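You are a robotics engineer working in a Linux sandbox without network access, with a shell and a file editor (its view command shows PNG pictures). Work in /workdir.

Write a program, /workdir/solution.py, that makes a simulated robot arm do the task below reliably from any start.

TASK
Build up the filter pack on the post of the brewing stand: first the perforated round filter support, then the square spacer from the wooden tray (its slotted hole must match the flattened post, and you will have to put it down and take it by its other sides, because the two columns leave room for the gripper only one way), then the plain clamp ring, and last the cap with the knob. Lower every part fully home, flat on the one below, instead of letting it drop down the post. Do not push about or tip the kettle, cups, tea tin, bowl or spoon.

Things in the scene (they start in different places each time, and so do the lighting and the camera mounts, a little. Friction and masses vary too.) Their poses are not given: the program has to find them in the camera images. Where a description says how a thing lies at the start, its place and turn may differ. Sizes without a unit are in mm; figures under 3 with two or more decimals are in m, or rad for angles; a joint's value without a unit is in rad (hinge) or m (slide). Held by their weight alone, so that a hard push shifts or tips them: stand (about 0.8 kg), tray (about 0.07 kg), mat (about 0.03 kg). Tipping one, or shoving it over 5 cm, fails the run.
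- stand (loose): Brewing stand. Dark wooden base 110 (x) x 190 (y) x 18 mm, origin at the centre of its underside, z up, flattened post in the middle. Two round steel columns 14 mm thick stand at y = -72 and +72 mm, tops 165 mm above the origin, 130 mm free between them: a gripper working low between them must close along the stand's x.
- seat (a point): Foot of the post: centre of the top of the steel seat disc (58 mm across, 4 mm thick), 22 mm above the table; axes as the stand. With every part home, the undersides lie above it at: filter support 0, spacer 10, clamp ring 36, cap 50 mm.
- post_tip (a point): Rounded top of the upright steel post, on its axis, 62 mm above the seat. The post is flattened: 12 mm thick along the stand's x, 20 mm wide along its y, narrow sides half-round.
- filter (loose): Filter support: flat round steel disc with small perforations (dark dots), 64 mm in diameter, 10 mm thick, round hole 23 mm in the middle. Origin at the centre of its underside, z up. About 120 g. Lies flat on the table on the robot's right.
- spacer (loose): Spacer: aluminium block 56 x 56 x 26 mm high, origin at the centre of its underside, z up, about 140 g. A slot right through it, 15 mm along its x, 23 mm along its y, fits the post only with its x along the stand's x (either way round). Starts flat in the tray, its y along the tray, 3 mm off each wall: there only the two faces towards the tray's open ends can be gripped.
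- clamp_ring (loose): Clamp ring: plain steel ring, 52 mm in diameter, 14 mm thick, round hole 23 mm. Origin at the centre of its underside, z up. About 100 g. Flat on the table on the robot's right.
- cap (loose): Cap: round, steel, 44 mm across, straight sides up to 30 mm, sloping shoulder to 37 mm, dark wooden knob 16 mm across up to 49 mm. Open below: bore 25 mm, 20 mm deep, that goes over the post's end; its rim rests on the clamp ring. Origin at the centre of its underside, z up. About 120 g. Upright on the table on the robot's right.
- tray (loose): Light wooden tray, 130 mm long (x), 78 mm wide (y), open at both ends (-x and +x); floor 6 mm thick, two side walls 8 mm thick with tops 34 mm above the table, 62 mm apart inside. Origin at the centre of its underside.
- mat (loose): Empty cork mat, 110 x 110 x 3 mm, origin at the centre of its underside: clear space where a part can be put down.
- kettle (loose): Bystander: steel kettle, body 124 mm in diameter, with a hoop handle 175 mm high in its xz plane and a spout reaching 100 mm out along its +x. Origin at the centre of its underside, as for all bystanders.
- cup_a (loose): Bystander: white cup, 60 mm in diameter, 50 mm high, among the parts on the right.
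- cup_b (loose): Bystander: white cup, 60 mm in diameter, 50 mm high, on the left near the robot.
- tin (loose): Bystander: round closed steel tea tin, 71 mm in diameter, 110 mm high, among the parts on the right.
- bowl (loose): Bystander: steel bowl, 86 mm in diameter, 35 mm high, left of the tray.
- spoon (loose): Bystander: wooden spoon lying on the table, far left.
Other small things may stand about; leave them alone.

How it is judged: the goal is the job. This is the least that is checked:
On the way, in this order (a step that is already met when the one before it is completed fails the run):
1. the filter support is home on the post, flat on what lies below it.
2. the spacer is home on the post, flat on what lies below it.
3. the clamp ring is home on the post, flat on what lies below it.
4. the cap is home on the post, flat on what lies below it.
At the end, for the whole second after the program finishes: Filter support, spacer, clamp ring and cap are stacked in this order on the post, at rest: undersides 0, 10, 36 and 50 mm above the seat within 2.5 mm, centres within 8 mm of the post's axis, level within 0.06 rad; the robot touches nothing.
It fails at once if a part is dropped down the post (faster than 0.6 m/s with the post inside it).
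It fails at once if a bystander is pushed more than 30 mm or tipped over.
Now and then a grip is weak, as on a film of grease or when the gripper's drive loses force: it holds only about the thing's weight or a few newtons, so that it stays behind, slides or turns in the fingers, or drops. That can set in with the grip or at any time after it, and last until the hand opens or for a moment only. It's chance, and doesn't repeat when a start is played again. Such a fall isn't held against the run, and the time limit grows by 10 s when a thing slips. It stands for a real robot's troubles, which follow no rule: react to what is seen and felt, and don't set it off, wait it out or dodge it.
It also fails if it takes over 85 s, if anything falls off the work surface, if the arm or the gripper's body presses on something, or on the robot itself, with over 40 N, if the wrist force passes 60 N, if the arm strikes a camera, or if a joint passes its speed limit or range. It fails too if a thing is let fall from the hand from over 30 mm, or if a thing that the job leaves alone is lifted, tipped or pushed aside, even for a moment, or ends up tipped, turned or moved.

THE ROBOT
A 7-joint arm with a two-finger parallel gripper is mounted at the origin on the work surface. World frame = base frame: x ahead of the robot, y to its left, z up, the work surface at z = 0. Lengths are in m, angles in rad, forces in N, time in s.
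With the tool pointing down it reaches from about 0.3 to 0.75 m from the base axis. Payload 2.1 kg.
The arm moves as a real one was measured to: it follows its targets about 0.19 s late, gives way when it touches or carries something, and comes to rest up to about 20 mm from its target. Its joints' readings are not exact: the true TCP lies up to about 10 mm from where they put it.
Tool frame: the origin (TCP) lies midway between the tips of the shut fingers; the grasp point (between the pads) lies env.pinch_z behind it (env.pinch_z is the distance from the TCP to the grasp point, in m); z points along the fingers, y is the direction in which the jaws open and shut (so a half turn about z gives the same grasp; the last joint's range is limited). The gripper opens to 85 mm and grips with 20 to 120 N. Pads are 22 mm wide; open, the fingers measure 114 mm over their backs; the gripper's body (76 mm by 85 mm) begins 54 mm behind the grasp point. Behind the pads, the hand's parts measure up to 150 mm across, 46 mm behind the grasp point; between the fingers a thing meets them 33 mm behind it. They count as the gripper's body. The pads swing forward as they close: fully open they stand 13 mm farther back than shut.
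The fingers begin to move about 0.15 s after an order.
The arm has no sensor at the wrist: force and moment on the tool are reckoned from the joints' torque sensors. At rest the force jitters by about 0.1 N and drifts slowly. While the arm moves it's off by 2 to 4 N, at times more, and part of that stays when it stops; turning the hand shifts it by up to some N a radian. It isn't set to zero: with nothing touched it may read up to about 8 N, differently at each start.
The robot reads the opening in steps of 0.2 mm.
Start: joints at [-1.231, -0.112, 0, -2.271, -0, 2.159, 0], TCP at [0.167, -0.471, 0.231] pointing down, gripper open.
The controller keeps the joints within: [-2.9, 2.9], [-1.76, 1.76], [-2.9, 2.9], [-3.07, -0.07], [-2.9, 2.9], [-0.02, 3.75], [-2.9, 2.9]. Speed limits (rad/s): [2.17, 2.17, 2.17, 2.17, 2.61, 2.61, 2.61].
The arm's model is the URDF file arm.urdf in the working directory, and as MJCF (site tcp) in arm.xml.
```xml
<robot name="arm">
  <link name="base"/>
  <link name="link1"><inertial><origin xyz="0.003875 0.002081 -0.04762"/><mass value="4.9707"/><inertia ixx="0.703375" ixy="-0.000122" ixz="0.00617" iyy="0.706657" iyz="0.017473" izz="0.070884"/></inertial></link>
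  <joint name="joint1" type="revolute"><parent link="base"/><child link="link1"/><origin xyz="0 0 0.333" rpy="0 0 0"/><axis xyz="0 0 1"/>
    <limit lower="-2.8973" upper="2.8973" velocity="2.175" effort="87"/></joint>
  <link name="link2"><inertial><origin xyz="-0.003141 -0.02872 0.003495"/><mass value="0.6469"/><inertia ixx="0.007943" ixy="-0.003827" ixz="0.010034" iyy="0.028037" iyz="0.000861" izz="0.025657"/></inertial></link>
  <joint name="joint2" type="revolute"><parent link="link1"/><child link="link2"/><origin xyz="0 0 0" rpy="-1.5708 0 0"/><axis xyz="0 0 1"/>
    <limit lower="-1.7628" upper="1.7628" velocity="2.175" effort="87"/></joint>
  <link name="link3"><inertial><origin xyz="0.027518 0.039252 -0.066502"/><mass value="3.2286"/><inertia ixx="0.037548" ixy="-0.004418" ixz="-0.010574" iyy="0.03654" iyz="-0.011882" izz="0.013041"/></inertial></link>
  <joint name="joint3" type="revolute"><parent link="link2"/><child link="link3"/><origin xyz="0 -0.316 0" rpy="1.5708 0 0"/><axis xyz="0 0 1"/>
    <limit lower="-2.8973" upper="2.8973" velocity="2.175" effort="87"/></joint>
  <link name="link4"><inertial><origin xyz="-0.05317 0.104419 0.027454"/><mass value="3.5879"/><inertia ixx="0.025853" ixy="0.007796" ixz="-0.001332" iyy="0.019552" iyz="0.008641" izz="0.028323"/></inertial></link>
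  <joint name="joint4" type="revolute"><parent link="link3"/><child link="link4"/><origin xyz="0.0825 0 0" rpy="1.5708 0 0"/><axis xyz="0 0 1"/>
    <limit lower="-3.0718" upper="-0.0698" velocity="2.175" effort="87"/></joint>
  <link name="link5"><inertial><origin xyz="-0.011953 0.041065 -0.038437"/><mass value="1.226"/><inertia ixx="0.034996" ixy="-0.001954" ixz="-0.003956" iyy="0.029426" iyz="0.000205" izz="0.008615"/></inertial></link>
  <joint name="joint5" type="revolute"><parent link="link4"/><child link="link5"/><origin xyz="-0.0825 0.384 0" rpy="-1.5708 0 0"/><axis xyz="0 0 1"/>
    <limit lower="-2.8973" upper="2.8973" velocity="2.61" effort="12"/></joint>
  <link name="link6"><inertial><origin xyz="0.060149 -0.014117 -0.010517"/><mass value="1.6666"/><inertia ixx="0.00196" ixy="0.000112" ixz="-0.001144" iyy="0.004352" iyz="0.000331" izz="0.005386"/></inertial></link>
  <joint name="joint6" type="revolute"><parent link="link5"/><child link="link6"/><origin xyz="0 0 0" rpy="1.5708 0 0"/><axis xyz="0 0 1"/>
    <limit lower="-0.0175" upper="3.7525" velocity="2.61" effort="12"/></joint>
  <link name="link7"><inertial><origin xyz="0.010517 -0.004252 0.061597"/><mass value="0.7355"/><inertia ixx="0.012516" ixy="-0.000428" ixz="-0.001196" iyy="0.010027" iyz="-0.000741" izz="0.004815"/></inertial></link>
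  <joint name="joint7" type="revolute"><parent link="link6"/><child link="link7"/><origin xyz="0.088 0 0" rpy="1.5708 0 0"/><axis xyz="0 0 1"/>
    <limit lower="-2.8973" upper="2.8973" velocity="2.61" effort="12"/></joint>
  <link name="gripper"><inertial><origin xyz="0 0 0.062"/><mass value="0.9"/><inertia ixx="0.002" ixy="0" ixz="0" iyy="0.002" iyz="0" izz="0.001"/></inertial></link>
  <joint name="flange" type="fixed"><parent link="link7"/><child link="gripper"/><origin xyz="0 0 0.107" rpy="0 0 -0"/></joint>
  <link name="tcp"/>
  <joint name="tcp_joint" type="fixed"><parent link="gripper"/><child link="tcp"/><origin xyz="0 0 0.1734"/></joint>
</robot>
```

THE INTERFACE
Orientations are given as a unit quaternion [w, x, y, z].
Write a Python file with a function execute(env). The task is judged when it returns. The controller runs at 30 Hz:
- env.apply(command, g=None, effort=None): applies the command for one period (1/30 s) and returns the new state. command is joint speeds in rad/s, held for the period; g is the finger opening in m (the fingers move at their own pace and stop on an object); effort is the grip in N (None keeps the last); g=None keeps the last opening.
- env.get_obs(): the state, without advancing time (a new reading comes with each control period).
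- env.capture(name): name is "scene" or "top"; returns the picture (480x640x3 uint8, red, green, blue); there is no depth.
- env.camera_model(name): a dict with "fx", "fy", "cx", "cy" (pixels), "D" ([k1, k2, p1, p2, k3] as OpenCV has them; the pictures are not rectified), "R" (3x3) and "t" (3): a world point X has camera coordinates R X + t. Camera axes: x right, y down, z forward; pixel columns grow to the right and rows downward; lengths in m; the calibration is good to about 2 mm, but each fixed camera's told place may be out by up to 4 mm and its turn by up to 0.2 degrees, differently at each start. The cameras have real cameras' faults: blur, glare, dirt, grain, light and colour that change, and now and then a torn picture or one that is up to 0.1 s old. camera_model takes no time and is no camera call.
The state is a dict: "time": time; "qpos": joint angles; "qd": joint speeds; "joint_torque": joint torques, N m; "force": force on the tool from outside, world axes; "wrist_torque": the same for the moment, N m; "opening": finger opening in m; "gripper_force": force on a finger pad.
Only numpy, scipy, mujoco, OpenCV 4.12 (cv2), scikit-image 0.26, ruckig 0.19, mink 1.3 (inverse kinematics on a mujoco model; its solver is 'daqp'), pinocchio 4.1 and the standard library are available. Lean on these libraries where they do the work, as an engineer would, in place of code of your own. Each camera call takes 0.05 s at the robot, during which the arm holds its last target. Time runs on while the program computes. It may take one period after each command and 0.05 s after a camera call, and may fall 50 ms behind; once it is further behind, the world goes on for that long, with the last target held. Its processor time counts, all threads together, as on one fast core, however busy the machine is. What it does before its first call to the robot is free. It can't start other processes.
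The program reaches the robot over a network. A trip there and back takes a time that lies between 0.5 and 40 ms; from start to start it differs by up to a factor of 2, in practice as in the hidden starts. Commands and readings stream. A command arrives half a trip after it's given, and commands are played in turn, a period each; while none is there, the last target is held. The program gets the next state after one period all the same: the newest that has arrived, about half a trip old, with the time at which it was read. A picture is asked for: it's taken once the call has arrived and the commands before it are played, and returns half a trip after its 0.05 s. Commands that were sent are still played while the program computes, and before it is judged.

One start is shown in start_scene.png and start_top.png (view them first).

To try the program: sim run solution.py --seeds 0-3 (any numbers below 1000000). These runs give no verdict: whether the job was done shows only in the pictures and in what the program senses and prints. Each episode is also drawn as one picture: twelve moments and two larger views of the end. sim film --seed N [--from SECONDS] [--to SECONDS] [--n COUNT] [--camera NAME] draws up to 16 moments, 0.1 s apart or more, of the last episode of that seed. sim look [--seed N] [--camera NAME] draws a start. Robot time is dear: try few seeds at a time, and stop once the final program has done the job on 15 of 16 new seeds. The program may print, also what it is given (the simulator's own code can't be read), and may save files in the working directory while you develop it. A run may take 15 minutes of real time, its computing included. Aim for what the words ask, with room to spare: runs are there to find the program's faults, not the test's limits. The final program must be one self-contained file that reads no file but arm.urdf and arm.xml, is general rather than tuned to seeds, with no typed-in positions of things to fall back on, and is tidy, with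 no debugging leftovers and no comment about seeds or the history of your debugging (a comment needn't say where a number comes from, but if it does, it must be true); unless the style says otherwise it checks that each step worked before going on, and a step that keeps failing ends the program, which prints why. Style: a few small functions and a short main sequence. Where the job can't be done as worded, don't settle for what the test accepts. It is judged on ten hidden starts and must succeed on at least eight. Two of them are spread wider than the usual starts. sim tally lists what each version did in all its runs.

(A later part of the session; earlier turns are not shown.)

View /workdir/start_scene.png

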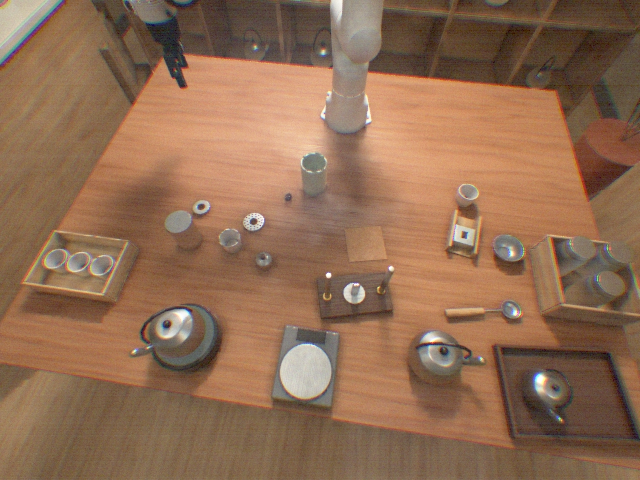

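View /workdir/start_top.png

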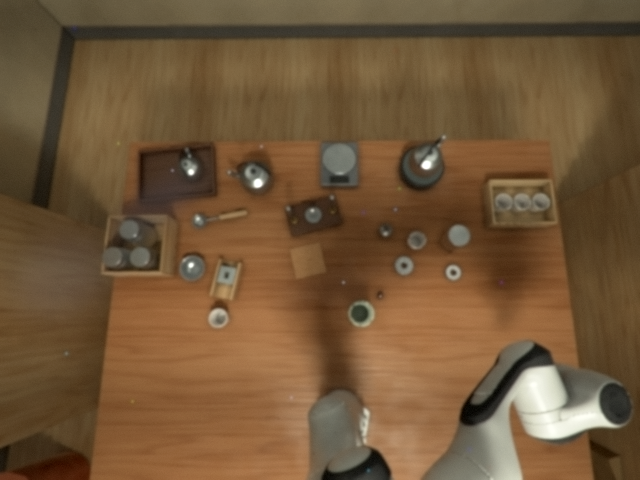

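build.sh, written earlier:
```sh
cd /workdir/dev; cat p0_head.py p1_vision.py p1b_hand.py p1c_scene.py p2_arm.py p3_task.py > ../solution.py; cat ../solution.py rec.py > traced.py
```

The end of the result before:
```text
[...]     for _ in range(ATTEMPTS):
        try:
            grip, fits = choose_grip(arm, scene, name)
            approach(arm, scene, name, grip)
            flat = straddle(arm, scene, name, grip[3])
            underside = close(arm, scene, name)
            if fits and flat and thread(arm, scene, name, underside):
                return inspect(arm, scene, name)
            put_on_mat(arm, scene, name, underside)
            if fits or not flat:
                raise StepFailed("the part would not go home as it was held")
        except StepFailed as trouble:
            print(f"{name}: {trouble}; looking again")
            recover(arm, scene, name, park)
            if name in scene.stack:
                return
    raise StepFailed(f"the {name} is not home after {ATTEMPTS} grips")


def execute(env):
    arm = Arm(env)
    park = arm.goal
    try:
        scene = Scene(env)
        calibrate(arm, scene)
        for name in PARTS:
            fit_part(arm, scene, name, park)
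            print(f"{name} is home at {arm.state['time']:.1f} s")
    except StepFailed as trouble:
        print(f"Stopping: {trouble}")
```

```bash
cd /workdir; sh dev/build.sh; wc -l solution.py; sed -n 1,480p solution.py
```

```bash
cd /workdir; sed -n 481,1000p solution.py
```

```text
970 solution.py
"""Stack filter support, spacer, clamp ring and cap on the post of the brewing stand.

Things are found by matching their shapes in both cameras.  The scene camera also watches the
fingers, which together with touch corrects the error of the joint readings.  Parts are threaded on
by feel.  Lengths are in m, except in the shape and template tables, which are in mm.
"""
from collections import deque, namedtuple
from itertools import accumulate, combinations, product

import cv2
import mujoco
import numpy as np
from scipy.optimize import least_squares
from scipy.special import betainc

cv2.setNumThreads(1)
MM = 1e-3
DT = 1 / 30
UP = np.array([0.0, 0.0, 1.0])


class StepFailed(Exception):
    """A step did not have the effect it should have had."""


def turn(yaw):
    c, s = np.cos(yaw), np.sin(yaw)
    return np.array([[c, -s, 0], [s, c, 0], [0, 0, 1]])


def wrap(angle, period=2 * np.pi):
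    return (angle + period / 2) % period - period / 2


# ---------------------------------------------------------------------------------------- shapes
# A shape is a list of layers, painted in order.  A layer has one colour and consists of convex
# solids, each given by its corners.  A pose is [x, y, z, yaw].

def cylinder(radius, *heights, y=0):
    a = np.linspace(0, 2 * np.pi, 24, endpoint=False)
    return np.vstack([np.c_[radius * np.cos(a), y + radius * np.sin(a), 0 * a + z] for z in heights]) * MM


def box(length, width, *heights, y=0):
    return np.array([(i * length / 2, y + j * width / 2, z) for z in heights for i in (-1, 1) for j in (-1, 1)]) * MM


def layers(*solids):
    return [s if isinstance(s, list) else [s] for s in solids]


def pair(solid, y, *size):
    return [solid(*size, y=-y), solid(*size, y=y)]


def post(foot):
    return np.vstack(pair(cylinder, 4, 6, foot, 82))


SHAPES = {
    "stand": layers(box(110, 190, 0, 18), box(110, 190, 18), cylinder(29, 18, 22), cylinder(29, 22),
                    pair(cylinder, 72, 12, 18, 26), pair(cylinder, 72, 7, 26, 165), pair(cylinder, 72, 7, 165),
                    post(22)),
    "filter": layers(cylinder(32, 0, 10), cylinder(32, 10), cylinder(11.5, 10)),
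    "clamp_ring": layers(cylinder(26, 0, 14), cylinder(26, 14), cylinder(11.5, 14)),
    "cap": layers(cylinder(22, 0, 30), np.vstack([cylinder(22, 30), cylinder(12, 37)]), cylinder(7.5, 38, 47)),
    "spacer": layers(box(56, 56, 0, 26), box(56, 56, 26), box(15, 23, 26)),
    "tray": layers(box(130, 78, 0, 6), pair(box, 35, 130, 8, 0, 34), box(56, 56, 6, 32), box(56, 56, 32),
                   box(23, 15, 32), pair(box, 35, 130, 8, 34)),
    "mat": layers(box(110, 110, 0, 3), box(110, 110, 3)),
    "cup": layers(np.vstack([cylinder(24, 0), cylinder(30, 50)]), cylinder(30, 50), cylinder(26, 50)),
    "tin": layers(cylinder(35.5, 0, 110), cylinder(35.5, 110)),
}

# A template is a list of (colour feature, height, [(outline, value), ...]) on a ground of zero.
LIGHT, GREY, YELLOW = range(3)
TEMPLATES = {
    "stand": [(LIGHT, 20, [(box(110, 190, 0), -1), (cylinder(29, 0), 0.3)]),
              (GREY, 22, [(box(110, 190, 0), 0.2), (cylinder(29, 0), 1)])],
    "filter": [(GREY, 10, [(cylinder(32, 0), 1), (cylinder(11.5, 0), 0.2)])],
    "clamp_ring": [(GREY, 14, [(cylinder(26, 0), 1), (cylinder(11.5, 0), 0.2)])],
    "cap": [(GREY, 32, [(cylinder(21, 0), 1)])],
    "spacer": [(GREY, 26, [(box(56, 56, 0), 1), (box(15, 23, 0), 0.5)])],
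    "tray": [(GREY, 32, [(box(56, 56, 0), 1)]), (YELLOW, 25, [(box(130, 78, 0), 1), (box(56, 56, 0), 0.5)]),
             (LIGHT, 32, [(box(130, 78, 0), 1), (box(130, 62, 0), 0.3), (box(56, 56, 0), 1.3), (box(23, 15, 0), 0)])],
    "mat": [(YELLOW, 3, [(box(110, 110, 0), 1)]), (LIGHT, 3, [(box(110, 110, 0), 1)])],
    "cup": [(GREY, 48, [(cylinder(30, 0), 1)]), (LIGHT, 48, [(cylinder(30, 0), 1), (cylinder(22, 0), 0.5)])],
    "tin": [(GREY, 110, [(cylinder(35.5, 0), 1)])],
    "bowl": [(GREY, 33, [(cylinder(43, 0), 1)])],
    "kettle": [(GREY, 95, [(cylinder(52, 0), 1)])],
    "trinket": [(LIGHT, 12, [(cylinder(12, 0), -1)])],
}
YAW_PERIOD = {"stand": np.pi, "tray": np.pi, "spacer": np.pi / 2, "mat": np.pi / 2}


# ---------------------------------------------------------------------------------------- vision

CELL = 3 * MM
GRID = np.stack(np.meshgrid(np.arange(0.15, 0.90, CELL), np.arange(-0.66, 0.66, CELL), indexing="ij"), -1)
COLOUR_AXES = np.array([[0, 1, 0], [-1, 0, 1], [-0.6, 1, -0.4]], "f4")
FAINT = (0.05, 0.03, 0.005)
FRINGE = {"scene": 0.0071, "top": 0.0}
COLOUR_WEIGHTS = {"scene": (0.4, 1, 1.5), "top": (0.15, 1, 1.5)}
BLUR = {"scene": 0.7, "top": 1.4}


class View:
    """A picture with its camera model, and its colours relative to the table's."""

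    def __init__(self, env, name, shift=(0, 0, 0)):
        self.name, self.camera = name, dict(env.camera_model(name))
        self.camera["t"] = self.camera["t"] + self.camera["R"] @ shift
        self.centre = -self.camera["R"].T @ self.camera["t"]
        a, b, c = (env.capture(name) for _ in range(3))
        self.rgb = np.maximum(np.minimum(a, b), np.minimum(np.maximum(a, b), c))  # the median drops a torn picture
        for channel, sign in ((0, -1), (2, 1)):
            zoom = cv2.getRotationMatrix2D((319.5, 239.5), 0, 1 + sign * FRINGE[name])
            self.rgb[..., channel] = cv2.warpAffine(self.rgb[..., channel].copy(), zoom, (640, 480),
                                                    flags=cv2.INTER_CUBIC, borderMode=cv2.BORDER_REPLICATE)
        table = cv2.medianBlur(cv2.resize(self.rgb, (160, 120), interpolation=cv2.INTER_AREA), 21)
        self.ratio = (self.rgb + np.float32(4)) / cv2.resize(table + np.float32(4), (640, 480))
        self.features = cv2.transform(np.log(self.ratio), COLOUR_AXES)

    def project(self, points):
        c = self.camera
        local = points @ c["R"].T + c["t"]
        xy = local[..., :2] / local[..., 2:]
        r2 = (xy ** 2).sum(-1, keepdims=True)
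        return xy * (1 + c["D"][0] * r2 + c["D"][1] * r2 ** 2) * (c["fx"], c["fy"]) + (c["cx"], c["cy"])

    def plan(self, image, height):
        """An image of this camera's on the cells of GRID, as if everything lay at this height."""
        pixels = self.project(np.dstack([GRID, np.full(GRID.shape[:2], height)])).astype("f4")
        return cv2.remap(image, pixels, None, cv2.INTER_LINEAR)

    def uncovered(self, shape):
        """The pixels that a placed shape leaves free."""
        free = np.ones((480, 640), "u1")
        for solid in sum(shape, []):
            cv2.fillConvexPoly(free, cv2.convexHull(np.rint(self.project(solid)).astype("i4")), 0)
        return cv2.erode(free, None, iterations=round(1.5 * BLUR[self.name])) > 0

    def paint(self, shape, corner, size):
        """The share of each pixel of a window that each layer of a placed shape covers."""
        label = np.zeros(4 * size[::-1], "u1")
        for index, layer in enumerate(shape, 1):
            for solid in layer:
                outline = np.rint(16 * (4 * (self.project(solid) - corner) + 1.5)).astype("i4")
                cv2.fillConvexPoly(label, cv2.convexHull(outline), index, shift=4)
        masks = (cv2.resize((label == i + 1).astype("f4"), size, interpolation=cv2.INTER_AREA) for i in range(len(shape)))
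        return np.stack([cv2.GaussianBlur(m, (0, 0), BLUR[self.name]) for m in masks], -1)

    def window(self, shape, margin=7):
        pixels = self.project(np.vstack(sum(shape, [])))
        corner = np.clip(pixels.min(0) - margin, 0, (630, 470)).astype(int)
        end = np.clip(pixels.max(0) + margin, corner + 10, (640, 480)).astype(int)
        return corner, end - corner, np.s_[corner[1]:end[1], corner[0]:end[0]]


def placed(shape, position, rotation):
    return [[solid @ rotation.T + position for solid in layer] for layer in shape]


def posed(shape, pose):
    return placed(shape, pose[:3], turn(pose[3]))


def near(position, radius):
    return np.hypot(GRID[..., 0] - position[0], GRID[..., 1] - position[1]) < radius


def stencil(outlines, yaw):
    turned = [(outline @ turn(yaw).T)[:, 1::-1] / CELL for outline, _ in outlines]
    half = np.abs(turned[0]).max(0).astype(int) + 5
    fine = np.zeros(4 * (2 * half[::-1] + 1), "f4")
    for points, (_, value) in zip(turned, outlines):
        cv2.fillConvexPoly(fine, cv2.convexHull(np.rint(4 * (points + half) + 1.5).astype("i4")), value)
    return cv2.GaussianBlur(cv2.resize(fine, 2 * half + 1, interpolation=cv2.INTER_AREA), (0, 0), 1.0)


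def correlate(plan, template, floor):
    """Normalised correlation, faded out where the contrast is below the floor."""
    mean = cv2.blur(plan, template.shape[::-1])
    variance = cv2.blur(plan * plan, template.shape[::-1]) - mean ** 2
    kernel = (template - template.mean()) / (template.std() * template.size)
    return cv2.filter2D(plan, -1, kernel) / np.sqrt(variance + floor ** 2)


def search(views, name, region, known, level=0.0, count=1):
    """The best (score, pose) matches of a thing's template in a region, looking past the known shapes."""
    yaws = np.arange(0, YAW_PERIOD.get(name, 0.1), np.pi / 12)
    scores, weights = 0, 0.02
    for view in views:
        free = view.uncovered(known).astype("f4")
        for feature, height, outlines in TEMPLATES[name]:
            plan, visible = cv2.split(view.plan(np.dstack([view.features[..., feature] * free, free]), level + height * MM))
            weight = cv2.blur(visible, (17, 17)) ** 4
            match = np.array([correlate(plan, stencil(outlines, yaw), FAINT[feature]) for yaw in yaws])
            scores += weight * (np.abs(match) if name == "mat" else match)  # cork looks lighter or darker than the table
            weights += weight
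    best, found = np.where(region, scores.max(0) / weights, -1), []
    for _ in range(count):
        i, j = np.unravel_index(best.argmax(), best.shape)
        found.append((best[i, j], np.r_[GRID[i, j], level, yaws[scores[:, i, j].argmax()]]))
        best[near(GRID[i, j], 0.04)] = -1
    return found


def misfit(basis, seen):
    """What is left of the seen values after the best mix of the basis columns."""
    mix = np.linalg.solve(basis.T @ basis + 1e-3 * np.eye(basis.shape[1]), basis.T @ seen)
    return (basis @ mix - seen).ravel()


def minimise(residual, count):
    """Robust least squares over parameters whose unit is about a millimetre, starting from zero."""
    def slopes(x):
        return np.stack([(residual(x + step) - residual(x - step)) / 2 for step in np.eye(count)], 1)

    start = np.zeros(count)
    return least_squares(residual, start, slopes, loss="soft_l1", f_scale=2 * residual(start).std() + 1e-9,
                         x_scale=4, max_nfev=10, ftol=1e-4).x


class Patch:
    """The pixels on and around a placed shape, except those that other things cover."""

    def __init__(self, view, shape, others):
        self.view = view
        self.corner, self.size, crop = view.window(shape)
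        self.used = cv2.dilate(view.paint(shape, self.corner, self.size).sum(-1), np.ones((7, 7))) > 0.2
        self.used &= view.uncovered(others)[crop]
        self.seen = cv2.transform(np.sqrt(view.ratio[crop]), COLOUR_AXES)[self.used] * COLOUR_WEIGHTS[view.name]
        self.ground = np.c_[np.argwhere(self.used) / self.size[::-1], np.ones(len(self.seen))]

    def residual(self, shape):
        """What a placed shape leaves unexplained, whatever the colours of its layers."""
        return misfit(np.c_[self.view.paint(shape, self.corner, self.size)[self.used], self.ground], self.seen)


def refine(view, shape, pose, others, turns=False):
    """Fit a shape to the picture; returns the share of the picture explained and the pose."""
    patch = Patch(view, posed(shape, pose), others)
    if len(patch.seen) < 50:
        return 0.0, pose
    moves = np.diag([MM, MM, MM, 0.02])[[0, 1, 3] if turns else [0, 1]]
    best = pose + minimise(lambda x: patch.residual(posed(shape, pose + x @ moves)), len(moves)) @ moves
    return 1 - patch.residual(posed(shape, best)).var() / patch.seen.var(0).mean(), best


def visible_share(view, shape, others):
    return view.uncovered(others)[~view.uncovered(shape)].mean()


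def setback(opening):
    """How far the fingertips stand behind the TCP: they swing on links 57.5 mm long."""
    return 57.2 * MM - np.sqrt((57.5 * MM) ** 2 - (opening / 2 - 5.7 * MM) ** 2)


def hand_shape(opening):
    """The outline of the black gripper in the tool frame, as one layer."""
    def link(xs, *outline):
        return np.array([(x, y, z) for y, z in outline for x in xs]) * MM

    y, z = opening / 2 / MM, -setback(opening) / MM
    swing = 0.826 - np.arcsin((y - 5.7) / 57.5)
    ky, kz = 30.6 + 31.7 * np.cos(swing), -107.7 + 31.7 * np.sin(swing)
    strut = (y + 6.5, z - 53.8), (y - 2.7, z - 50.1), (6.2, -93.5), (19.3, -105.1)
    finger = [link((-9, 9), (y + 0.6, z), (y + 11.5, z - 5.8), (y + 8.4, z - 37), (y + 0.6, z - 37)),
              link((-8.3, 8.3), (y + 7, z - 13.4), (y + 14, z - 30), (y + 14, z - 42), (y + 3, z - 42)),
              link((-11.2, 11.2), (y + 2, z - 40), (y + 30, z - 45.2), (y + 31, z - 51.3), (y + 2, z - 45.4)),
              link((-12.4, 12.4), (y + 30, z - 45.2), (y + 21, z - 54.6), (ky - 6.7, kz - 4), (ky + 6.2, kz - 1.8)),
              link((-3.3, 3.3), (ky, kz + 5.8), (ky + 2, kz - 2.7), (30, -114), (28, -102)),
              link((4.5, 14.5), *strut), link((-4.5, -14.5), *strut)]
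    body = [np.vstack([cylinder(37.5, -173, -133), box(28, 68, -104.5)]), box(33, 58, -115, -82)]
    return [[solid - 2 * MM * UP for solid in finger + [solid * (1, -1, 1) for solid in finger] + body]]


WRIST = [[cylinder(52, -168, -330), box(70, 60, -185, -235, y=66) @ turn(-np.pi / 4).T]]


def find_fingers(view, backdrop, position, rotation, opening, others):
    """Fit the gripper's outline against a picture without it.

    Returns the share explained, two directions across the line of sight and the offsets along them.
    """
    across = np.linalg.svd([position - view.centre])[2][1:]
    hand = hand_shape(opening)
    around = placed([pair(box, opening / 2 / MM + 12, 50, 56, 12, -70)], position, rotation)
    corner, size, crop = view.window(around)
    used = (~view.uncovered(around) & view.uncovered(placed(WRIST, position, rotation) + others))[crop]
    if used.sum() < 600:
        return 0.0, across, np.zeros(2)
    seen, empty = view.rgb[crop][used] * 1.0, backdrop.rgb[crop][used] * 1.0
    shading = np.c_[np.argwhere(used) / size[::-1], np.ones(len(seen))][:, None].repeat(3, 1)

    def residual(x):
        cover = view.paint(placed(hand, position + x @ across * MM, rotation), corner, size)[used][..., None]
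        basis = [(1 - cover) * empty[..., None] * shading, (1 - cover) * np.eye(3),
                 cover * shading[..., :2], cover * np.eye(3)]
        return misfit(np.dstack(basis).reshape(seen.size, -1), seen.ravel())

    start = np.array(min(product((-8, 0, 8), repeat=2), key=lambda x: residual(np.array(x)).var()))
    offsets = start + minimise(lambda x: residual(start + x), 2)
    return 1 - residual(offsets).var() / seen.var(0).mean(), across, offsets * MM


# ---------------------------------------------------------------------------------------- scene

# home: underside above the table; grip: fingertips above the underside; shows: least change it makes to the stand's image
Part = namedtuple("Part", "width height home grip shows")
PARTS = {"filter": Part(0.064, 0.010, 0.022, 0.0015, 0.12),
         "spacer": Part(0.056, 0.026, 0.032, 0.004, 0.25),
         "clamp_ring": Part(0.052, 0.014, 0.058, 0.002, 0.01),
         "cap": Part(0.044, 0.049, 0.072, 0.004, 0.06)}
POST_TIP = 0.084
PACK = [[cylinder(42, 22, 58), cylinder(28, 58, 120)]]  # the room that the parts take up on the stand
REACH = near((0, 0), 0.79) & ~near((0, 0), 0.27) & (np.abs(GRID[..., 1]) < 0.56)
LEFT, RIGHT = np.abs(GRID[..., 1] - 0.28) < 0.28, np.abs(GRID[..., 1] + 0.23) < 0.33


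def threaded(name, height):
    """The shape of a part at this height on the post, with what shows of the post above it."""
    top = height + PARTS[name].height
    return placed(SHAPES[name], height * UP, np.eye(3)) + ([[post(top / MM)]] if top < POST_TIP else [])


class Scene:
    """Where things are, in the frame of the scene camera."""

    def __init__(self, env):
        self.env, self.poses, self.extras, self.stack, self.vacated = env, {}, [], [], []
        self.backdrop, top = views = [View(env, "scene"), View(env, "top")]
        self.find(views, "stand", REACH)
        self.top_shift = (refine(top, SHAPES["stand"], self.poses["stand"], [], True)[1] - self.poses["stand"])[:3]
        top.camera["t"] += top.camera["R"] @ self.top_shift
        self.find(views, "tray", REACH & LEFT, count=2)
        self.find(views, "tin", RIGHT & (GRID < (0.8, -0.12)).all(-1), count=2)
        self.find(views, "cup", REACH & RIGHT)
        self.find_round_parts(views)
        self.note(views, "kettle", LEFT, 0.5, [cylinder(66, 0, 120), cylinder(55, 120, 178)])
        self.note(views, "bowl", GRID[..., 1] > 0, 0.7, [cylinder(44, 0, 35)])
        self.note(views, "cup", REACH & LEFT, 0.5, [cylinder(31, 0, 50)])
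        self.note(views, "tin", REACH & self.clear_by(0.065), 0.68, [cylinder(43, 0, 125)], count=2)
        self.find(views, "mat", REACH & self.clear_by(0.05), count=3)
        self.note(views, "trinket", REACH & self.clear_by(0.022), 0.62, [cylinder(14, 0, 30)], count=4)
        self.poses["spacer"] = self.fit(views, "spacer", self.poses["tray"] + (0, 0, 6 * MM, np.pi / 2))[1]
        self.before = self.backdrop, []
        self.first_views, self.first_things = views, self.all_but("mat")

    def shape(self, name):
        """A thing's shape; the stand's includes the parts that are home."""
        return sum((threaded(part, PARTS[part].home) for part in self.stack if name == "stand"), SHAPES[name])

    def things(self, *names):
        return sum((posed(self.shape(name), self.poses[name]) for name in names if name in self.poses), [])

    def all_but(self, *names):
        return self.things(*(name for name in self.poses if name not in names)) + self.extras

    def tall_things(self, above=0.0):
        """What rises above a height of the things that can hide a part or the fingers."""
        solids = sum(self.things("tin", "cup") + self.things("stand")[5:], [])
        return [[np.maximum(solid, (-np.inf, -np.inf, above)) for solid in solids if solid[:, 2].max() > above]]

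    def fit(self, views, name, pose):
        """Refine a pose in the scene camera or, if the thing is mostly hidden there, in the top camera."""
        others = self.tall_things() if name in PARTS else self.all_but(name)
        hidden = visible_share(views[0], posed(SHAPES[name], pose), others) < 0.6
        return refine(views[-1 if hidden else 0], SHAPES[name], pose, others, name in YAW_PERIOD)

    def find(self, views, name, region, count=1):
        matches = search(views, name, region, self.all_but(), count=count)
        fits = [(score, *self.fit(views, name, pose)) for score, pose in matches]
        score, _, self.poses[name] = max(fits, key=lambda f: f[0] + 0.5 * f[1])
        if score < 0.4:
            raise StepFailed(f"the {name} cannot be seen")

    def note(self, views, template, region, least, solids, count=1):
        """Keep clear of whatever else matches a template."""
        for score, pose in search(views, template, region, self.all_but(), count=count):
            self.extras += posed([solids], pose) if score > least else []

    def find_round_parts(self, views):
        """They look alike, so choose the three separate places that suit them best together."""
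        names = "filter", "clamp_ring", "cap"
        options = [[(score, *self.fit(views, name, pose))
                    for score, pose in search(views, name, REACH & RIGHT, self.all_but(), count=4)] for name in names]
        choices = [c for c in product(*options) if all(np.linalg.norm(a[2] - b[2]) > 0.04 for a, b in combinations(c, 2))]
        for name, (score, _, pose) in zip(names, max(choices, key=lambda c: sum(f[0] + 0.5 * f[1] for f in c))):
            if score < 0.5:
                raise StepFailed(f"the {name} cannot be seen")
            self.poses[name] = pose

    def follow(self, view, name, others, least=0.7):
        """Update a thing's pose if it is in plain view and has moved."""
        shape, pose = self.shape(name), self.poses[name]
        if visible_share(view, posed(shape, pose), others) > least:
            quality, seen = refine(view, shape, pose, others, name in YAW_PERIOD)
            if quality > 0.5 and np.linalg.norm((seen - pose) * (1, 1, 0, 0.03)) > 1.5 * MM:
                self.poses[name] = seen

    def follow_stand(self, view, hand):
        self.follow(view, "stand", hand + self.all_but("stand", "mat") + posed(PACK, self.poses["stand"]), least=0.35)

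    def floor(self):
        """For each cell of GRID, the height at which a part would lie there."""
        heights = np.zeros(GRID.shape[:2])
        for name in "mat", "tray", "stand":
            base = self.things(name)[0][0]
            cv2.fillConvexPoly(heights, footprint(base), base[:, 2].max())
        return heights

    def find_again(self, name, last_seen):
        """Look for a lost part with the arm out of the way; it may have dropped onto the post."""
        views = [View(self.env, "scene"), View(self.env, "top", self.top_shift)]
        self.backdrop, self.vacated = views[0], []
        self.poses.pop(name, None)
        self.follow_stand(views[0], [])
        score, pose = self.best_loose_match(views, name, last_seen)
        height, evidence = self.on_post(views[0], name, posed(SHAPES[name], pose) if score > 0.6 else [])
        if score < 0.78 and evidence > PARTS[name].shows + 0.12 * (score > 0.6):
            if height == PARTS[name].home:
                return self.accept(name, views[0], [])
            pose = self.poses["stand"] + (0, 0, height, 0)
        elif score < 0.55:
            raise StepFailed(f"the {name} is nowhere to be seen")
        turns = (0, np.pi / 2) if name == "spacer" else (0,)
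        self.poses[name] = max((self.fit(views, name, pose + (0, 0, 0, t)) for t in turns), key=lambda f: f[0])[1]

    def best_loose_match(self, views, name, last_seen):
        """The likeliest (score, pose) of a part off the post, leaving out look-alikes that were always there."""
        known = self.all_but("stand", "tray", "mat") + self.things("stand")[2:]
        region, floor = REACH & ~near(self.poses["stand"], 0.02), self.floor()
        for score, look_alike in search(self.first_views, name, REACH, self.first_things, count=6):
            region &= ~near(look_alike, 0.04 * (score > 0.6 and np.linalg.norm((look_alike - last_seen)[:2]) > 0.15))
        matches = [(score - 0.4 * max(np.linalg.norm((pose - last_seen)[:2]) - 0.15, 0), pose)
                   for level in np.unique(floor)
                   for score, pose in search(views, name, region & (floor == level), known, level, count=3)]
        return max(matches, key=lambda match: match[0])

    def on_post(self, view, name, others):
        """Whether a part looks home or perched on the post's tip, and how much more so than before it was fetched."""
        def evidence(picture, covered):
            patch = Patch(picture, posed(PACK, stand), covered)
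            without, *tried = (np.log(patch.residual(posed(self.shape("stand") + part, stand)).var())
                               for part in [[]] + [threaded(name, z) for z in heights])
            return without - np.array(tried)

        stand, heights = self.poses["stand"], (PARTS[name].home, POST_TIP)
        now = evidence(view, others)
        perched = int(now[1] > now[0] + 0.2)
        return heights[perched], min(now[perched] + 0.45, (now - evidence(*self.before))[perched])

    def accept(self, name, view, others):
        """Count a part as home, and keep the picture to compare the next one with."""
        self.stack.append(name)
        self.before = view, others

    def clear_by(self, distance):
        """The cells of GRID that are at least this far from everything found so far."""
        free = np.ones(GRID.shape[:2], "u1")
        for solid in sum(self.all_but("mat"), []):
            cv2.fillConvexPoly(free, footprint(solid), 0)
        return cv2.distanceTransform(free, cv2.DIST_L2, 5) * CELL > distance

    def obstacles(self, *ignored):
        """Points [x, y, top] on everything that the hand must not touch."""
        solids = sum(self.all_but("mat", "tray", *ignored) + self.things("tray")[1:2], [])
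        tops = np.zeros(GRID.shape[:2], "f4")
        for solid in sorted(solids, key=lambda s: s[:, 2].max()):
            cv2.polylines(tops, [footprint(solid)], True, solid[:, 2].max())
        return np.c_[GRID[tops > 0], tops[tops > 0]]


def footprint(solid):
    return cv2.convexHull(np.rint((solid[:, :2] - GRID[0, 0])[:, ::-1] / CELL).astype("i4"))


def clearance(obstacles, pose, opening, loaded=False):
```

```text
    """The least distance from the hand, and the part in it if loaded, to the obstacles."""
    x, y, z = ((obstacles - pose[:3]) @ turn(pose[3]) * (1, -1, 1)).T / MM
    half, tips = opening / 2 / MM, setback(opening) / MM
    # Rounded boxes: underside above the TCP, centre on the diagonal, half sizes, rounding.
    tiers = [(tips - 5, 0, 0, 0, 1.45 * half), (tips, 0, 11, half + 14, 0), (tips + 38, 0, 20, half + 33, 0),
             (72, 0, 8, 13, 30), (168, 0, 0, 0, 50), (183, 47, 0, 0, 40)]
    gaps = []
    for bottom, centre, a, b, rounding in tiers[0 if loaded else 1:]:
        dx, dy = np.abs(x - centre) - a, np.abs(y - centre) - b
        aside = np.hypot(dx.clip(0), dy.clip(0)) + np.maximum(dx, dy).clip(max=0) - rounding
        gaps.append(np.maximum(aside, bottom - z).min())
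    return min(gaps) * MM


# ---------------------------------------------------------------------------------------- arm

# The arm acts like springs and dampers at the joints and at the flange, with dry joint friction.
JOINT_SPRING, FLANGE_SPRING = np.diag([40, 30, 50, 25, 35, 25, 10]), np.diag([400] * 3 + [15] * 3)
JOINT_DAMPER, FLANGE_DAMPER = np.diag([4, 6, 5, 5, 3, 2, 1]), np.diag([37] * 3 + [2] * 3)
FRICTION = np.array([0.8, 1.0, 0.0, 0.8, 0.5, 0.6, 0.33])
GRIP_FORCE = 55
PRESS = 0.008  # how far the goal runs into a contact before it counts as one
# Offsets of the seven joint readings, then the scene camera's shift (x, y, z), turn and scale.
USUAL_ERROR = np.array([-5, 4.8, 12.5, 4, 28, -7.3, 17.4, -1.1, -0.5, 1.1, 0, 0]) * 1e-3
ERROR_SPREAD = np.array([1, 1, 1, 1, 1, 1, 1, 5, 5, 2, 2.5, 4]) * 1e-3
TOP_SPEED = np.array([1.8] * 4 + [2.1] * 3)
FLANGE = 0.1734
WORKING = [0, 1, 3, 4, 5, 6]  # joint 3 stays at rest
GAIN_P, GAIN_I, GAIN_D = 200, 4.5, 22  # N/m, N/s, N s/m on the TCP's tracking error


def camera_effects(position):
    """How a point seems to move per unit of the camera's shift, turn and scale."""
    x, y = position[0] - 0.55, position[1]
    return np.array([[1, 0, 0, -y, x], [0, 1, 0, x, y], [0, 0, 1, 0, 0]])


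class Arm:
    """Follows poses [x, y, z, yaw] of the downward tool, and learns the error of its joint readings."""

    def __init__(self, env):
        self.model = mujoco.MjModel.from_xml_path("arm.xml")
        self.data = mujoco.MjData(self.model)
        self.env, self.state = env, env.get_obs()
        self.error, self.doubt = USUAL_ERROR.copy(), np.diag(ERROR_SPREAD ** 2)
        self.q, self.sent = self.state["qpos"].copy(), self.state["qpos"].copy()
        self.speed, self.push, self.shift = np.zeros(7), np.zeros(3), np.zeros(3)
        self.history = deque([self.q] * 5, 5)
        self.goal, self.opening, self.effort = self.pose, 0.085, 20
        self.holding = 0.0  # width of the part in the fingers

    def kinematics(self, q):
        self.data.qpos[:] = q + self.error[:7]
        mujoco.mj_fwdPosition(self.model, self.data)
        jacobian = np.zeros((6, 7))
        mujoco.mj_jacSite(self.model, self.data, jacobian[:3], jacobian[3:], 0)
        position = self.data.site_xpos[0]
        return position + camera_effects(position) @ self.error[7:], self.data.site_xmat[0].reshape(3, 3).copy(), jacobian

    def pose_at(self, q):
        position, rotation, _ = self.kinematics(q)
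        rough = q[0] + q[2] - q[6]
        return np.r_[position, rough + wrap(np.arctan2(rotation[1, 0], rotation[0, 0]) - rough)]

    @property
    def pose(self):
        return self.pose_at(self.state["qpos"])

    @property
    def frame(self):
        return self.kinematics(self.state["qpos"])[:2]

    def sensitivity(self):
        """The shift of the TCP per unit of each error."""
        position, _, jacobian = self.kinematics(self.state["qpos"])
        return np.c_[jacobian[:3], camera_effects(position)]

    def height_doubt(self):
        row = self.sensitivity()[2]
        return np.sqrt(row @ self.doubt @ row)

    def learn(self, directions, offsets, noise):
        """Kalman update: the tool was found this far from where it was believed.  False if that is implausible."""
        rows = directions @ self.sensitivity()
        self.doubt[7:10, 7:10] += (0.3 * MM) ** 2 * np.eye(3)
        trust = np.linalg.inv(rows @ self.doubt @ rows.T + noise ** 2 * np.eye(len(rows)))
        if offsets @ trust @ offsets > 20:
            return False
        gain = self.doubt @ rows.T @ trust
        self.error += gain @ offsets
        self.doubt -= gain @ rows @ self.doubt
        self.goal = self.pose_at(self.q)
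        return True

    def correction(self, q, position, rotation, firm=1):
        """The joint step, and the tool's shift, that lead from q to a tool frame."""
        now, facing, jacobian = self.kinematics(q)
        twist = np.r_[(position - now) * firm, np.cross(facing.T, rotation.T).sum(0) / 2]
        step = np.zeros(7)
        step[WORKING] = np.linalg.solve(jacobian[:, WORKING], twist)
        return step, twist[:3]

    def joints_for(self, pose, q):
        for _ in range(2):
            q = q + self.correction(q, pose[:3], turn(pose[3]) * (1, -1, -1))[0]
        return q

    def step(self, goal=None, firm=1):
        """One control period.  Along world axes that are not firm the arm keeps its natural give."""
        self.goal = self.goal if goal is None else np.array(goal)
        q = self.joints_for(self.goal, self.q)
        speed = (q - self.q) / DT
        self.history.append(q)
        behind, shift = self.correction(self.state["qpos"], *self.kinematics(self.history[0])[:2], firm)
        shift = np.clip(shift, -5 * MM, 5 * MM)
        drift = GAIN_I * np.tanh(shift / MM) * np.floor(firm) / (1 + 10 * np.abs(speed).max())
        self.push = np.clip(self.push + drift * DT, -5, 5)

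        _, rotation, tool = self.kinematics(q)
        flange = np.vstack([tool[:3] - FLANGE * np.cross(tool[3:].T, rotation[:, 2]).T, tool[3:]])
        torque = np.zeros(7)
        mujoco.mj_mulM(self.model, self.data, torque, np.clip((speed - self.speed) / DT, -5, 5))
        torque += (JOINT_DAMPER + flange.T @ FLANGE_DAMPER @ flange) @ speed
        torque += 0.85 * FRICTION * np.clip(speed / 0.01 + behind / 0.003, -1, 1)
        torque += tool[:3].T @ (self.push + GAIN_P * shift + GAIN_D * (shift - self.shift) / DT)
        self.shift = shift
        target = q + np.linalg.solve(JOINT_SPRING + flange.T @ FLANGE_SPRING @ flange, torque)

        command = (target - self.sent) / DT
        command /= max(1, np.abs(command / TOP_SPEED).max())
        self.q, self.speed, self.sent = q, speed, self.sent + command * DT
        self.state = self.env.apply(command, self.opening, self.effort)

    def lost_part(self):
        return self.state["opening"] < self.holding - 6 * MM

    def check_grip(self):
        if self.lost_part():
            raise StepFailed("the part slipped out of the fingers")

    def relax(self):
        """Stop pressing: the present pose becomes the goal."""
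        self.goal = self.pose
        self.q = self.joints_for(self.goal, self.q)
        self.history.extend([self.q] * 5)
        self.speed = np.zeros(7)

    def hold(self, seconds, firm=1):
        for _ in range(round(seconds / DT)):
            self.step(firm=firm)

    def settle(self, tolerance, patience=1.0):
        """Wait until the TCP rests at its goal."""
        calm = 0
        for _ in range(round(patience / DT)):
            self.step()
            calm = calm + 1 if np.all(np.abs(self.pose - self.goal)[:3] < tolerance) else 0
            if calm == 3:
                break

    def lower(self, floor, speed=0.03, firm=(1, 1, 0)):
        """Go down until something bears the tool (True), or else to the height of the floor (False)."""
        heights, unloaded = deque(maxlen=5), self.state["force"][2]
        while self.pose[2] > floor:
            heights.append(self.pose[2])
            lag, load = self.pose[2] - self.goal[2], self.state["force"][2] - unloaded
            pressing = (lag > PRESS and load > 4) or lag > 1.8 * PRESS
            if pressing and len(heights) == 5 and np.ptp(heights) < 0.5 * MM:
                return True
            self.sink(0 if lag > 1.8 * PRESS else speed, firm)
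        return False

    def sink(self, speed, firm):
        """One period of straight descent, easing towards the given speed."""
        now = -self.kinematics(self.q)[2][2] @ self.speed
        self.step(self.goal - (0, 0, np.clip(speed, now - 0.3 * DT, now + 0.3 * DT) * DT, 0), firm)
        self.check_grip()

    def move(self, *poses, speed=0.5, firm=1):
        """Go smoothly through poses; brake along the path if the part is lost."""
        path = trajectory([self.goal, *poses], speed)
        if np.any(np.hypot(path[:, 0], path[:, 1]) > reach_at(path[:, 2]) + 0.005):
            raise StepFailed("the way leads out of reach")
        joints = np.array(list(accumulate(path[::3], lambda q, pose: self.joints_for(pose, q), initial=self.q)))
        index, pace = -1.0, 1 / max(1, np.abs(np.diff(joints, axis=0) / (3 * DT * 0.9 * TOP_SPEED)).max())
        while index < len(path) - 1 and pace > 0:
            index += pace
            self.step([np.interp(index, np.arange(len(path)), column) for column in path.T], firm)
            pace -= 0.1 * self.lost_part()
        self.check_grip()


def reach_at(height):
    """How far from the base axis the downward tool gets with the elbow still a little bent."""
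    return 0.088 + np.sqrt(0.70 ** 2 - (height - 0.053) ** 2)


def trajectory(poses, speed=0.5, acceleration=1.1, turn_rate=1.8):
    """One pose per period: legs that arc about the base, each starting while the one before it fades out."""
    x, y, z, yaw = np.transpose(poses)
    polar = np.c_[np.hypot(x, y), np.arctan2(y, x), z, yaw]
    legs, end, last = [], 0, 0
    for a, b in zip(polar, polar[1:]):
        out, around, up, about = b - a
        length, twist = np.linalg.norm([out, around * (a[0] + b[0]) / 2, up]), abs(about - around)
        if length + twist > 1e-6:
            time = max(1.75 * length / speed, np.sqrt(5 * length / acceleration), 1.75 * twist / turn_rate, 0.3)
            start = end - 0.3 * min(last, time)
            legs.append((start, time, b - a))
            end, last = start + time, time
    t = np.arange(DT, end + 1.5 * DT, DT)[:, None]
    radius, bearing, z, yaw = sum((change * betainc(2.6, 2.6, np.clip((t - start) / time, 0, 1))
                                   for start, time, change in legs), np.tile(polar[0], t.shape)).T
    return np.c_[radius * np.cos(bearing), radius * np.sin(bearing), z, yaw]


# ---------------------------------------------------------------------------------------- task

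ABOVE_ALL = 0.205
ATTEMPTS = 6
YIELDING = (0.4, 0.4, 0)


def at_height(pose, z):
    return np.r_[pose[:2], z, pose[3]]


def raised(pose, z):
    """The pose at another height, drawn in as far as the shorter reach up there demands."""
    return np.r_[pose[:2] * min(1, reach_at(z) / np.hypot(*pose[:2])), z, pose[3]]


def wrist_angle(pose):
    return np.arctan2(pose[1], pose[0]) - pose[3]


def facing(arm, position, yaw):
    """The pose with this yaw, or a half turn from it, that is easiest on the last joint."""
    poses = [np.r_[position, yaw + k * np.pi] for k in range(-4, 5)]
    return min((p for p in poses if abs(wrist_angle(p)) < 2.5),
               key=lambda p: abs(wrist_angle(p) - wrist_angle(arm.goal)))


def travel(arm, obstacles, *targets):
    """Go up, across by way of the targets and down to the last.  A part is carried as low as is safe."""
    lower = np.arange(max(targets[-1][2], 0.075), ABOVE_ALL - 0.02, 0.035) if arm.holding else []
    for height in (*lower, ABOVE_ALL):
        route = [raised(pose, height) for pose in (arm.goal, *targets)]
        if all(clearance(obstacles, pose, arm.holding, loaded=True) > 0.016 for pose in trajectory(route)[::2]):
            break
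    arm.move(*route, targets[-1])


def picture(arm):
    """A scene picture with the arm at rest, and the shape that the hand covers in it."""
    arm.settle(2 * MM, 0.5)
    view = View(arm.env, "scene")
    arm.state = arm.env.get_obs()
    return view, placed(hand_shape(arm.state["opening"]) + WRIST, *arm.frame)


def sight_fingers(arm, scene, view):
    """Correct the arm's readings by the fingers' image; False if that is unclear or implausible."""
    quality, directions, offsets = find_fingers(view, scene.backdrop, *arm.frame, arm.state["opening"],
                                                scene.tall_things(above=arm.pose[2]) + scene.vacated)
    return quality > 0.75 and arm.learn(directions, offsets, (0.3 + 8 * (1 - quality)) * MM)


def calibrate(arm, scene):
    """Swing in over the table, showing the fingers to the camera until two sightings in a row agree."""
    agreeing = 0
    for bearing in np.arange(-0.65, 0.7, 0.22):
        arm.move(np.r_[0.55 * turn(bearing)[:2, 0], ABOVE_ALL, bearing - 0.8])
        agreeing = agreeing + 1 if sight_fingers(arm, scene, picture(arm)[0]) else 0
        if agreeing == 2:
            return
        if agreeing == 0:
            arm.doubt = np.diag(ERROR_SPREAD ** 2)
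    raise StepFailed("the fingers cannot be made out in the scene camera")


def look(arm, scene, name):
    """Hovering over a part: sight the fingers once more, and see if the part or the stand has moved."""
    view, hand = picture(arm)
    sight_fingers(arm, scene, view)
    scene.follow_stand(view, hand)
    scene.follow(view, name, hand + scene.tall_things())


def open_for(name):
    return min(PARTS[name].width + 0.018, 0.085)


def choose_grip(arm, scene, name):
    """The roomiest tool pose at a part, and whether the part can go on the post when so held."""
    pose, opening, obstacles = scene.poses[name], open_for(name), scene.obstacles(name)
    position = pose[:3] - setback(opening) * UP
    if name == "spacer":
        fitting, other = (facing(arm, position, pose[3] + yaw) for yaw in (np.pi / 2, 0))
        fits = clearance(obstacles, fitting, opening) >= min(0.005, clearance(obstacles, other, opening))
        return (fitting if fits else other), fits

    def merit(grip):
        turning = abs(wrist_angle(grip) - wrist_angle(arm.goal)) + abs(wrap(grip[3] - scene.poses["stand"][3] - np.pi / 2, np.pi))
        return min(clearance(obstacles, grip, opening), 0.025) - 0.001 * turning

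    return max((facing(arm, position, yaw) for yaw in np.arange(0, np.pi, np.pi / 24)), key=merit), True


def approach(arm, scene, name, grip):
    """Bring the open hand over a part.  If it has just put the part down, it only has to turn."""
    obstacles, arm.opening = scene.obstacles(name), open_for(name)
    if clearance(obstacles, grip, arm.opening) < 0:
        raise StepFailed(f"there is no room for the fingers beside the {name}")
    if np.linalg.norm((grip - arm.goal)[:3]) < 0.02:
        hover = grip + (0, 0, PARTS[name].height + 0.02, 0)
        return arm.move(at_height(arm.goal, hover[2]), hover)
    hover = grip + (0, 0, 0.09, 0)
    while clearance(obstacles, hover, arm.opening) < 0.02:
        hover[2] += 0.01
    travel(arm, obstacles, hover)
    look(arm, scene, name)


def straddle(arm, scene, name, yaw):
    """Lower the fingers beside a part to gripping height; True if they felt the flat ground that it should lie on."""
    part, pose, tips = PARTS[name], scene.poses[name], setback(arm.state["opening"])
    reach = turn(yaw)[:, 1] * (arm.opening / 2 + 0.004)
    ground = scene.floor()[near(pose[:3] + reach, 0.008) | near(pose[:3] - reach, 0.008)].max()
    touch = np.r_[pose[:2], max(ground, pose[2] - 0.006) - tips, yaw]
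    margin = 0.004 + 2.5 * arm.height_doubt()
    arm.move(touch + (0, 0, part.height + 0.02, 0), touch + (0, 0, margin, 0), speed=0.2)
    touched = arm.lower(touch[2] - margin)
    flat = touched and arm.learn(UP[None], (touch - arm.pose)[2:3], 0.5 * MM)
    arm.relax()
    if touched:
        arm.move(at_height(touch, arm.pose[2] + tips + part.grip - setback(part.width)))
        arm.settle(0.8 * MM, 0.8)
    return flat


def close(arm, scene, name):
    """Grip a part, gently at first; returns how far its underside lies above the TCP."""
    arm.opening, arm.effort = PARTS[name].width - 0.015, 20
    arm.hold(0.4)
    for effort in np.linspace(20, GRIP_FORCE, 7):
        arm.effort = effort
        arm.step(firm=(1, 1, 0))
    width = arm.state["opening"]
    if not -6 * MM < width - PARTS[name].width < 2 * MM:
        release(arm, name)
        raise StepFailed(f"the fingers closed to {width / MM:.0f} mm")
    arm.holding = width
    scene.vacated += scene.things(name)
    return scene.poses.pop(name)[2] - arm.pose[2]


def release(arm, name):
    """Open the fingers and ease the pressure."""
    arm.holding, arm.opening = 0.0, open_for(name)
    for z in np.linspace(arm.goal[2], max(arm.goal[2], arm.pose[2] - 4 * MM), 8):
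        arm.step(at_height(arm.goal, z), firm=0)
    arm.hold(0.2, firm=0)


def put_on_mat(arm, scene, name, underside):
    """Put the held part down so that the hand has room to take it by its other sides."""
    obstacles, opening, mat = scene.obstacles(), open_for(name), scene.poses["mat"]
    position = np.r_[mat[:2], 3 * MM - underside]

    def merit(pose):
        room = min(clearance(obstacles, pose + (0, 0, 0, yaw), opening) for yaw in (0, np.pi / 2))
        turning = abs(pose[3] - arm.goal[3]) + 1.1 * abs(wrap(pose[3] - scene.poses["stand"][3], np.pi))
        return min(room, 0.02) - 0.002 * turning

    spot = max((facing(arm, position, yaw) for yaw in np.arange(0, np.pi, np.pi / 12)), key=merit)
    travel(arm, obstacles, spot + (0, 0, 0.03, 0))
    arm.lower(spot[2] - 0.012, 0.04)
    landed = arm.pose
    release(arm, name)
    if abs(landed[2] - spot[2]) > 8 * MM:
        raise StepFailed("the part had shifted in the fingers")
    scene.poses[name] = at_height(landed, 3 * MM)
    scene.vacated += scene.things(name)


def feel_for_hole(arm, centre, entered):
    """Slide the part over the post's tip in a widening spiral until it sinks to the given height."""
    for t in np.arange(0, 4, DT):
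        radius, angle = (2 * np.tanh(4 * t) + 1.8 * t) * MM, 7 * t
        depth = 0.8 * arm.goal[2] + 0.2 * (arm.pose[2] - 0.007)
        arm.step(at_height(centre, depth) + radius * np.array([np.cos(angle), np.sin(angle), 0, 0]), (1, 1, 0))
        arm.check_grip()
        if arm.pose[2] < entered:
            arm.move(at_height(arm.pose, arm.goal[2]), firm=0)
            return True
    return False


def press_flat(arm):
    """Press with a loose grip and a slight twisting, so that a part that has turned in the fingers lies down."""
    arm.effort, start = 20, arm.goal
    for t in np.linspace(0, 1, 24):
        depth = 0.8 * arm.goal[2] + 0.2 * (arm.pose[2] - 0.016)
        arm.step(at_height(start, depth) + (0, 0, 0, 0.04 * np.sin(4 * np.pi * t)), YIELDING)
        arm.check_grip()
    arm.effort = GRIP_FORCE
    arm.move(at_height(start, arm.pose[2] - PRESS), firm=YIELDING)


def seat(arm, home):
    """Lower the part down the post; True if it comes to bear near the TCP height that means home."""
    arm.lower(home + 0.012, 0.06, YIELDING)
    if not arm.lower(home - 0.008, 0.025, YIELDING):
        return False
    if arm.pose[2] > home + 0.0025:
        press_flat(arm)
    return arm.pose[2] < home + 0.012  # a part that has slid down in the fingers gets home before the hand does


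def thread(arm, scene, name, underside):
    """Carry the held part to the post, lower it home and let go; False if it had to be drawn off again."""
    stand, home = scene.poses["stand"], PARTS[name].home - underside
    tip = facing(arm, np.r_[stand[:2], POST_TIP - underside], stand[3] + np.pi / 2)
    over = tip + (0, 0, 0.03, 0)
    gateway = over - np.r_[0.1 * turn(wrap(stand[3], np.pi))[:, 0], 0]
    travel(arm, scene.obstacles(), gateway, over)
    arm.move(tip + (0, 0, 0.006, 0), speed=0.1)
    arm.settle(np.array([0.7, 0.7, 3]) * MM)

    entered = not arm.lower(tip[2] - 0.008, 0.025) or feel_for_hole(arm, tip, tip[2] - 0.007)
    if entered and seat(arm, home):
        release(arm, name)
        return True
    arm.move(at_height(arm.goal, over[2]), speed=0.1, firm=YIELDING)
    return False


def inspect(arm, scene, name):
    """Draw back and make sure that the part is home; note if the stand has shifted."""
    above = raised(arm.goal, ABOVE_ALL)
    arm.move(above, above - (0.08, 0, 0, 0))
    view, hand = picture(arm)
    scene.follow_stand(view, hand)
    height, evidence = scene.on_post(view, name, hand)
    if height != PARTS[name].home or evidence < PARTS[name].shows:
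        raise StepFailed("the part does not look home")
    scene.accept(name, view, hand)


def recover(arm, scene, name, park):
    """Get the arm out of the cameras' way and find the part."""
    last_seen, arm.holding = arm.pose, 0.0
    arm.move(raised(arm.goal, ABOVE_ALL), park)
    arm.hold(0.2)
    scene.find_again(name, last_seen)


def fit_part(arm, scene, name, park):
    """Get one part home, by way of the mat whenever it is not held right for the post."""
    for _ in range(ATTEMPTS):
        try:
            grip, fits = choose_grip(arm, scene, name)
            approach(arm, scene, name, grip)
            flat = straddle(arm, scene, name, grip[3])
            underside = close(arm, scene, name)
            if fits and flat and thread(arm, scene, name, underside):
                return inspect(arm, scene, name)
            put_on_mat(arm, scene, name, underside)
            if fits or not flat:
                raise StepFailed("the part would not go home as it was held")
        except StepFailed as trouble:
            print(f"{name}: {trouble}; looking again")
            recover(arm, scene, name, park)
            if name in scene.stack:
                return
    raise StepFailed(f"the {name} is not home after {ATTEMPTS} grips")


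def execute(env):
    arm = Arm(env)
    park = arm.goal
    try:
        scene = Scene(env)
        calibrate(arm, scene)
        for name in PARTS:
            fit_part(arm, scene, name, park)
            print(f"{name} is home at {arm.state['time']:.1f} s")
    except StepFailed as trouble:
        print(f"Stopping: {trouble}")
```

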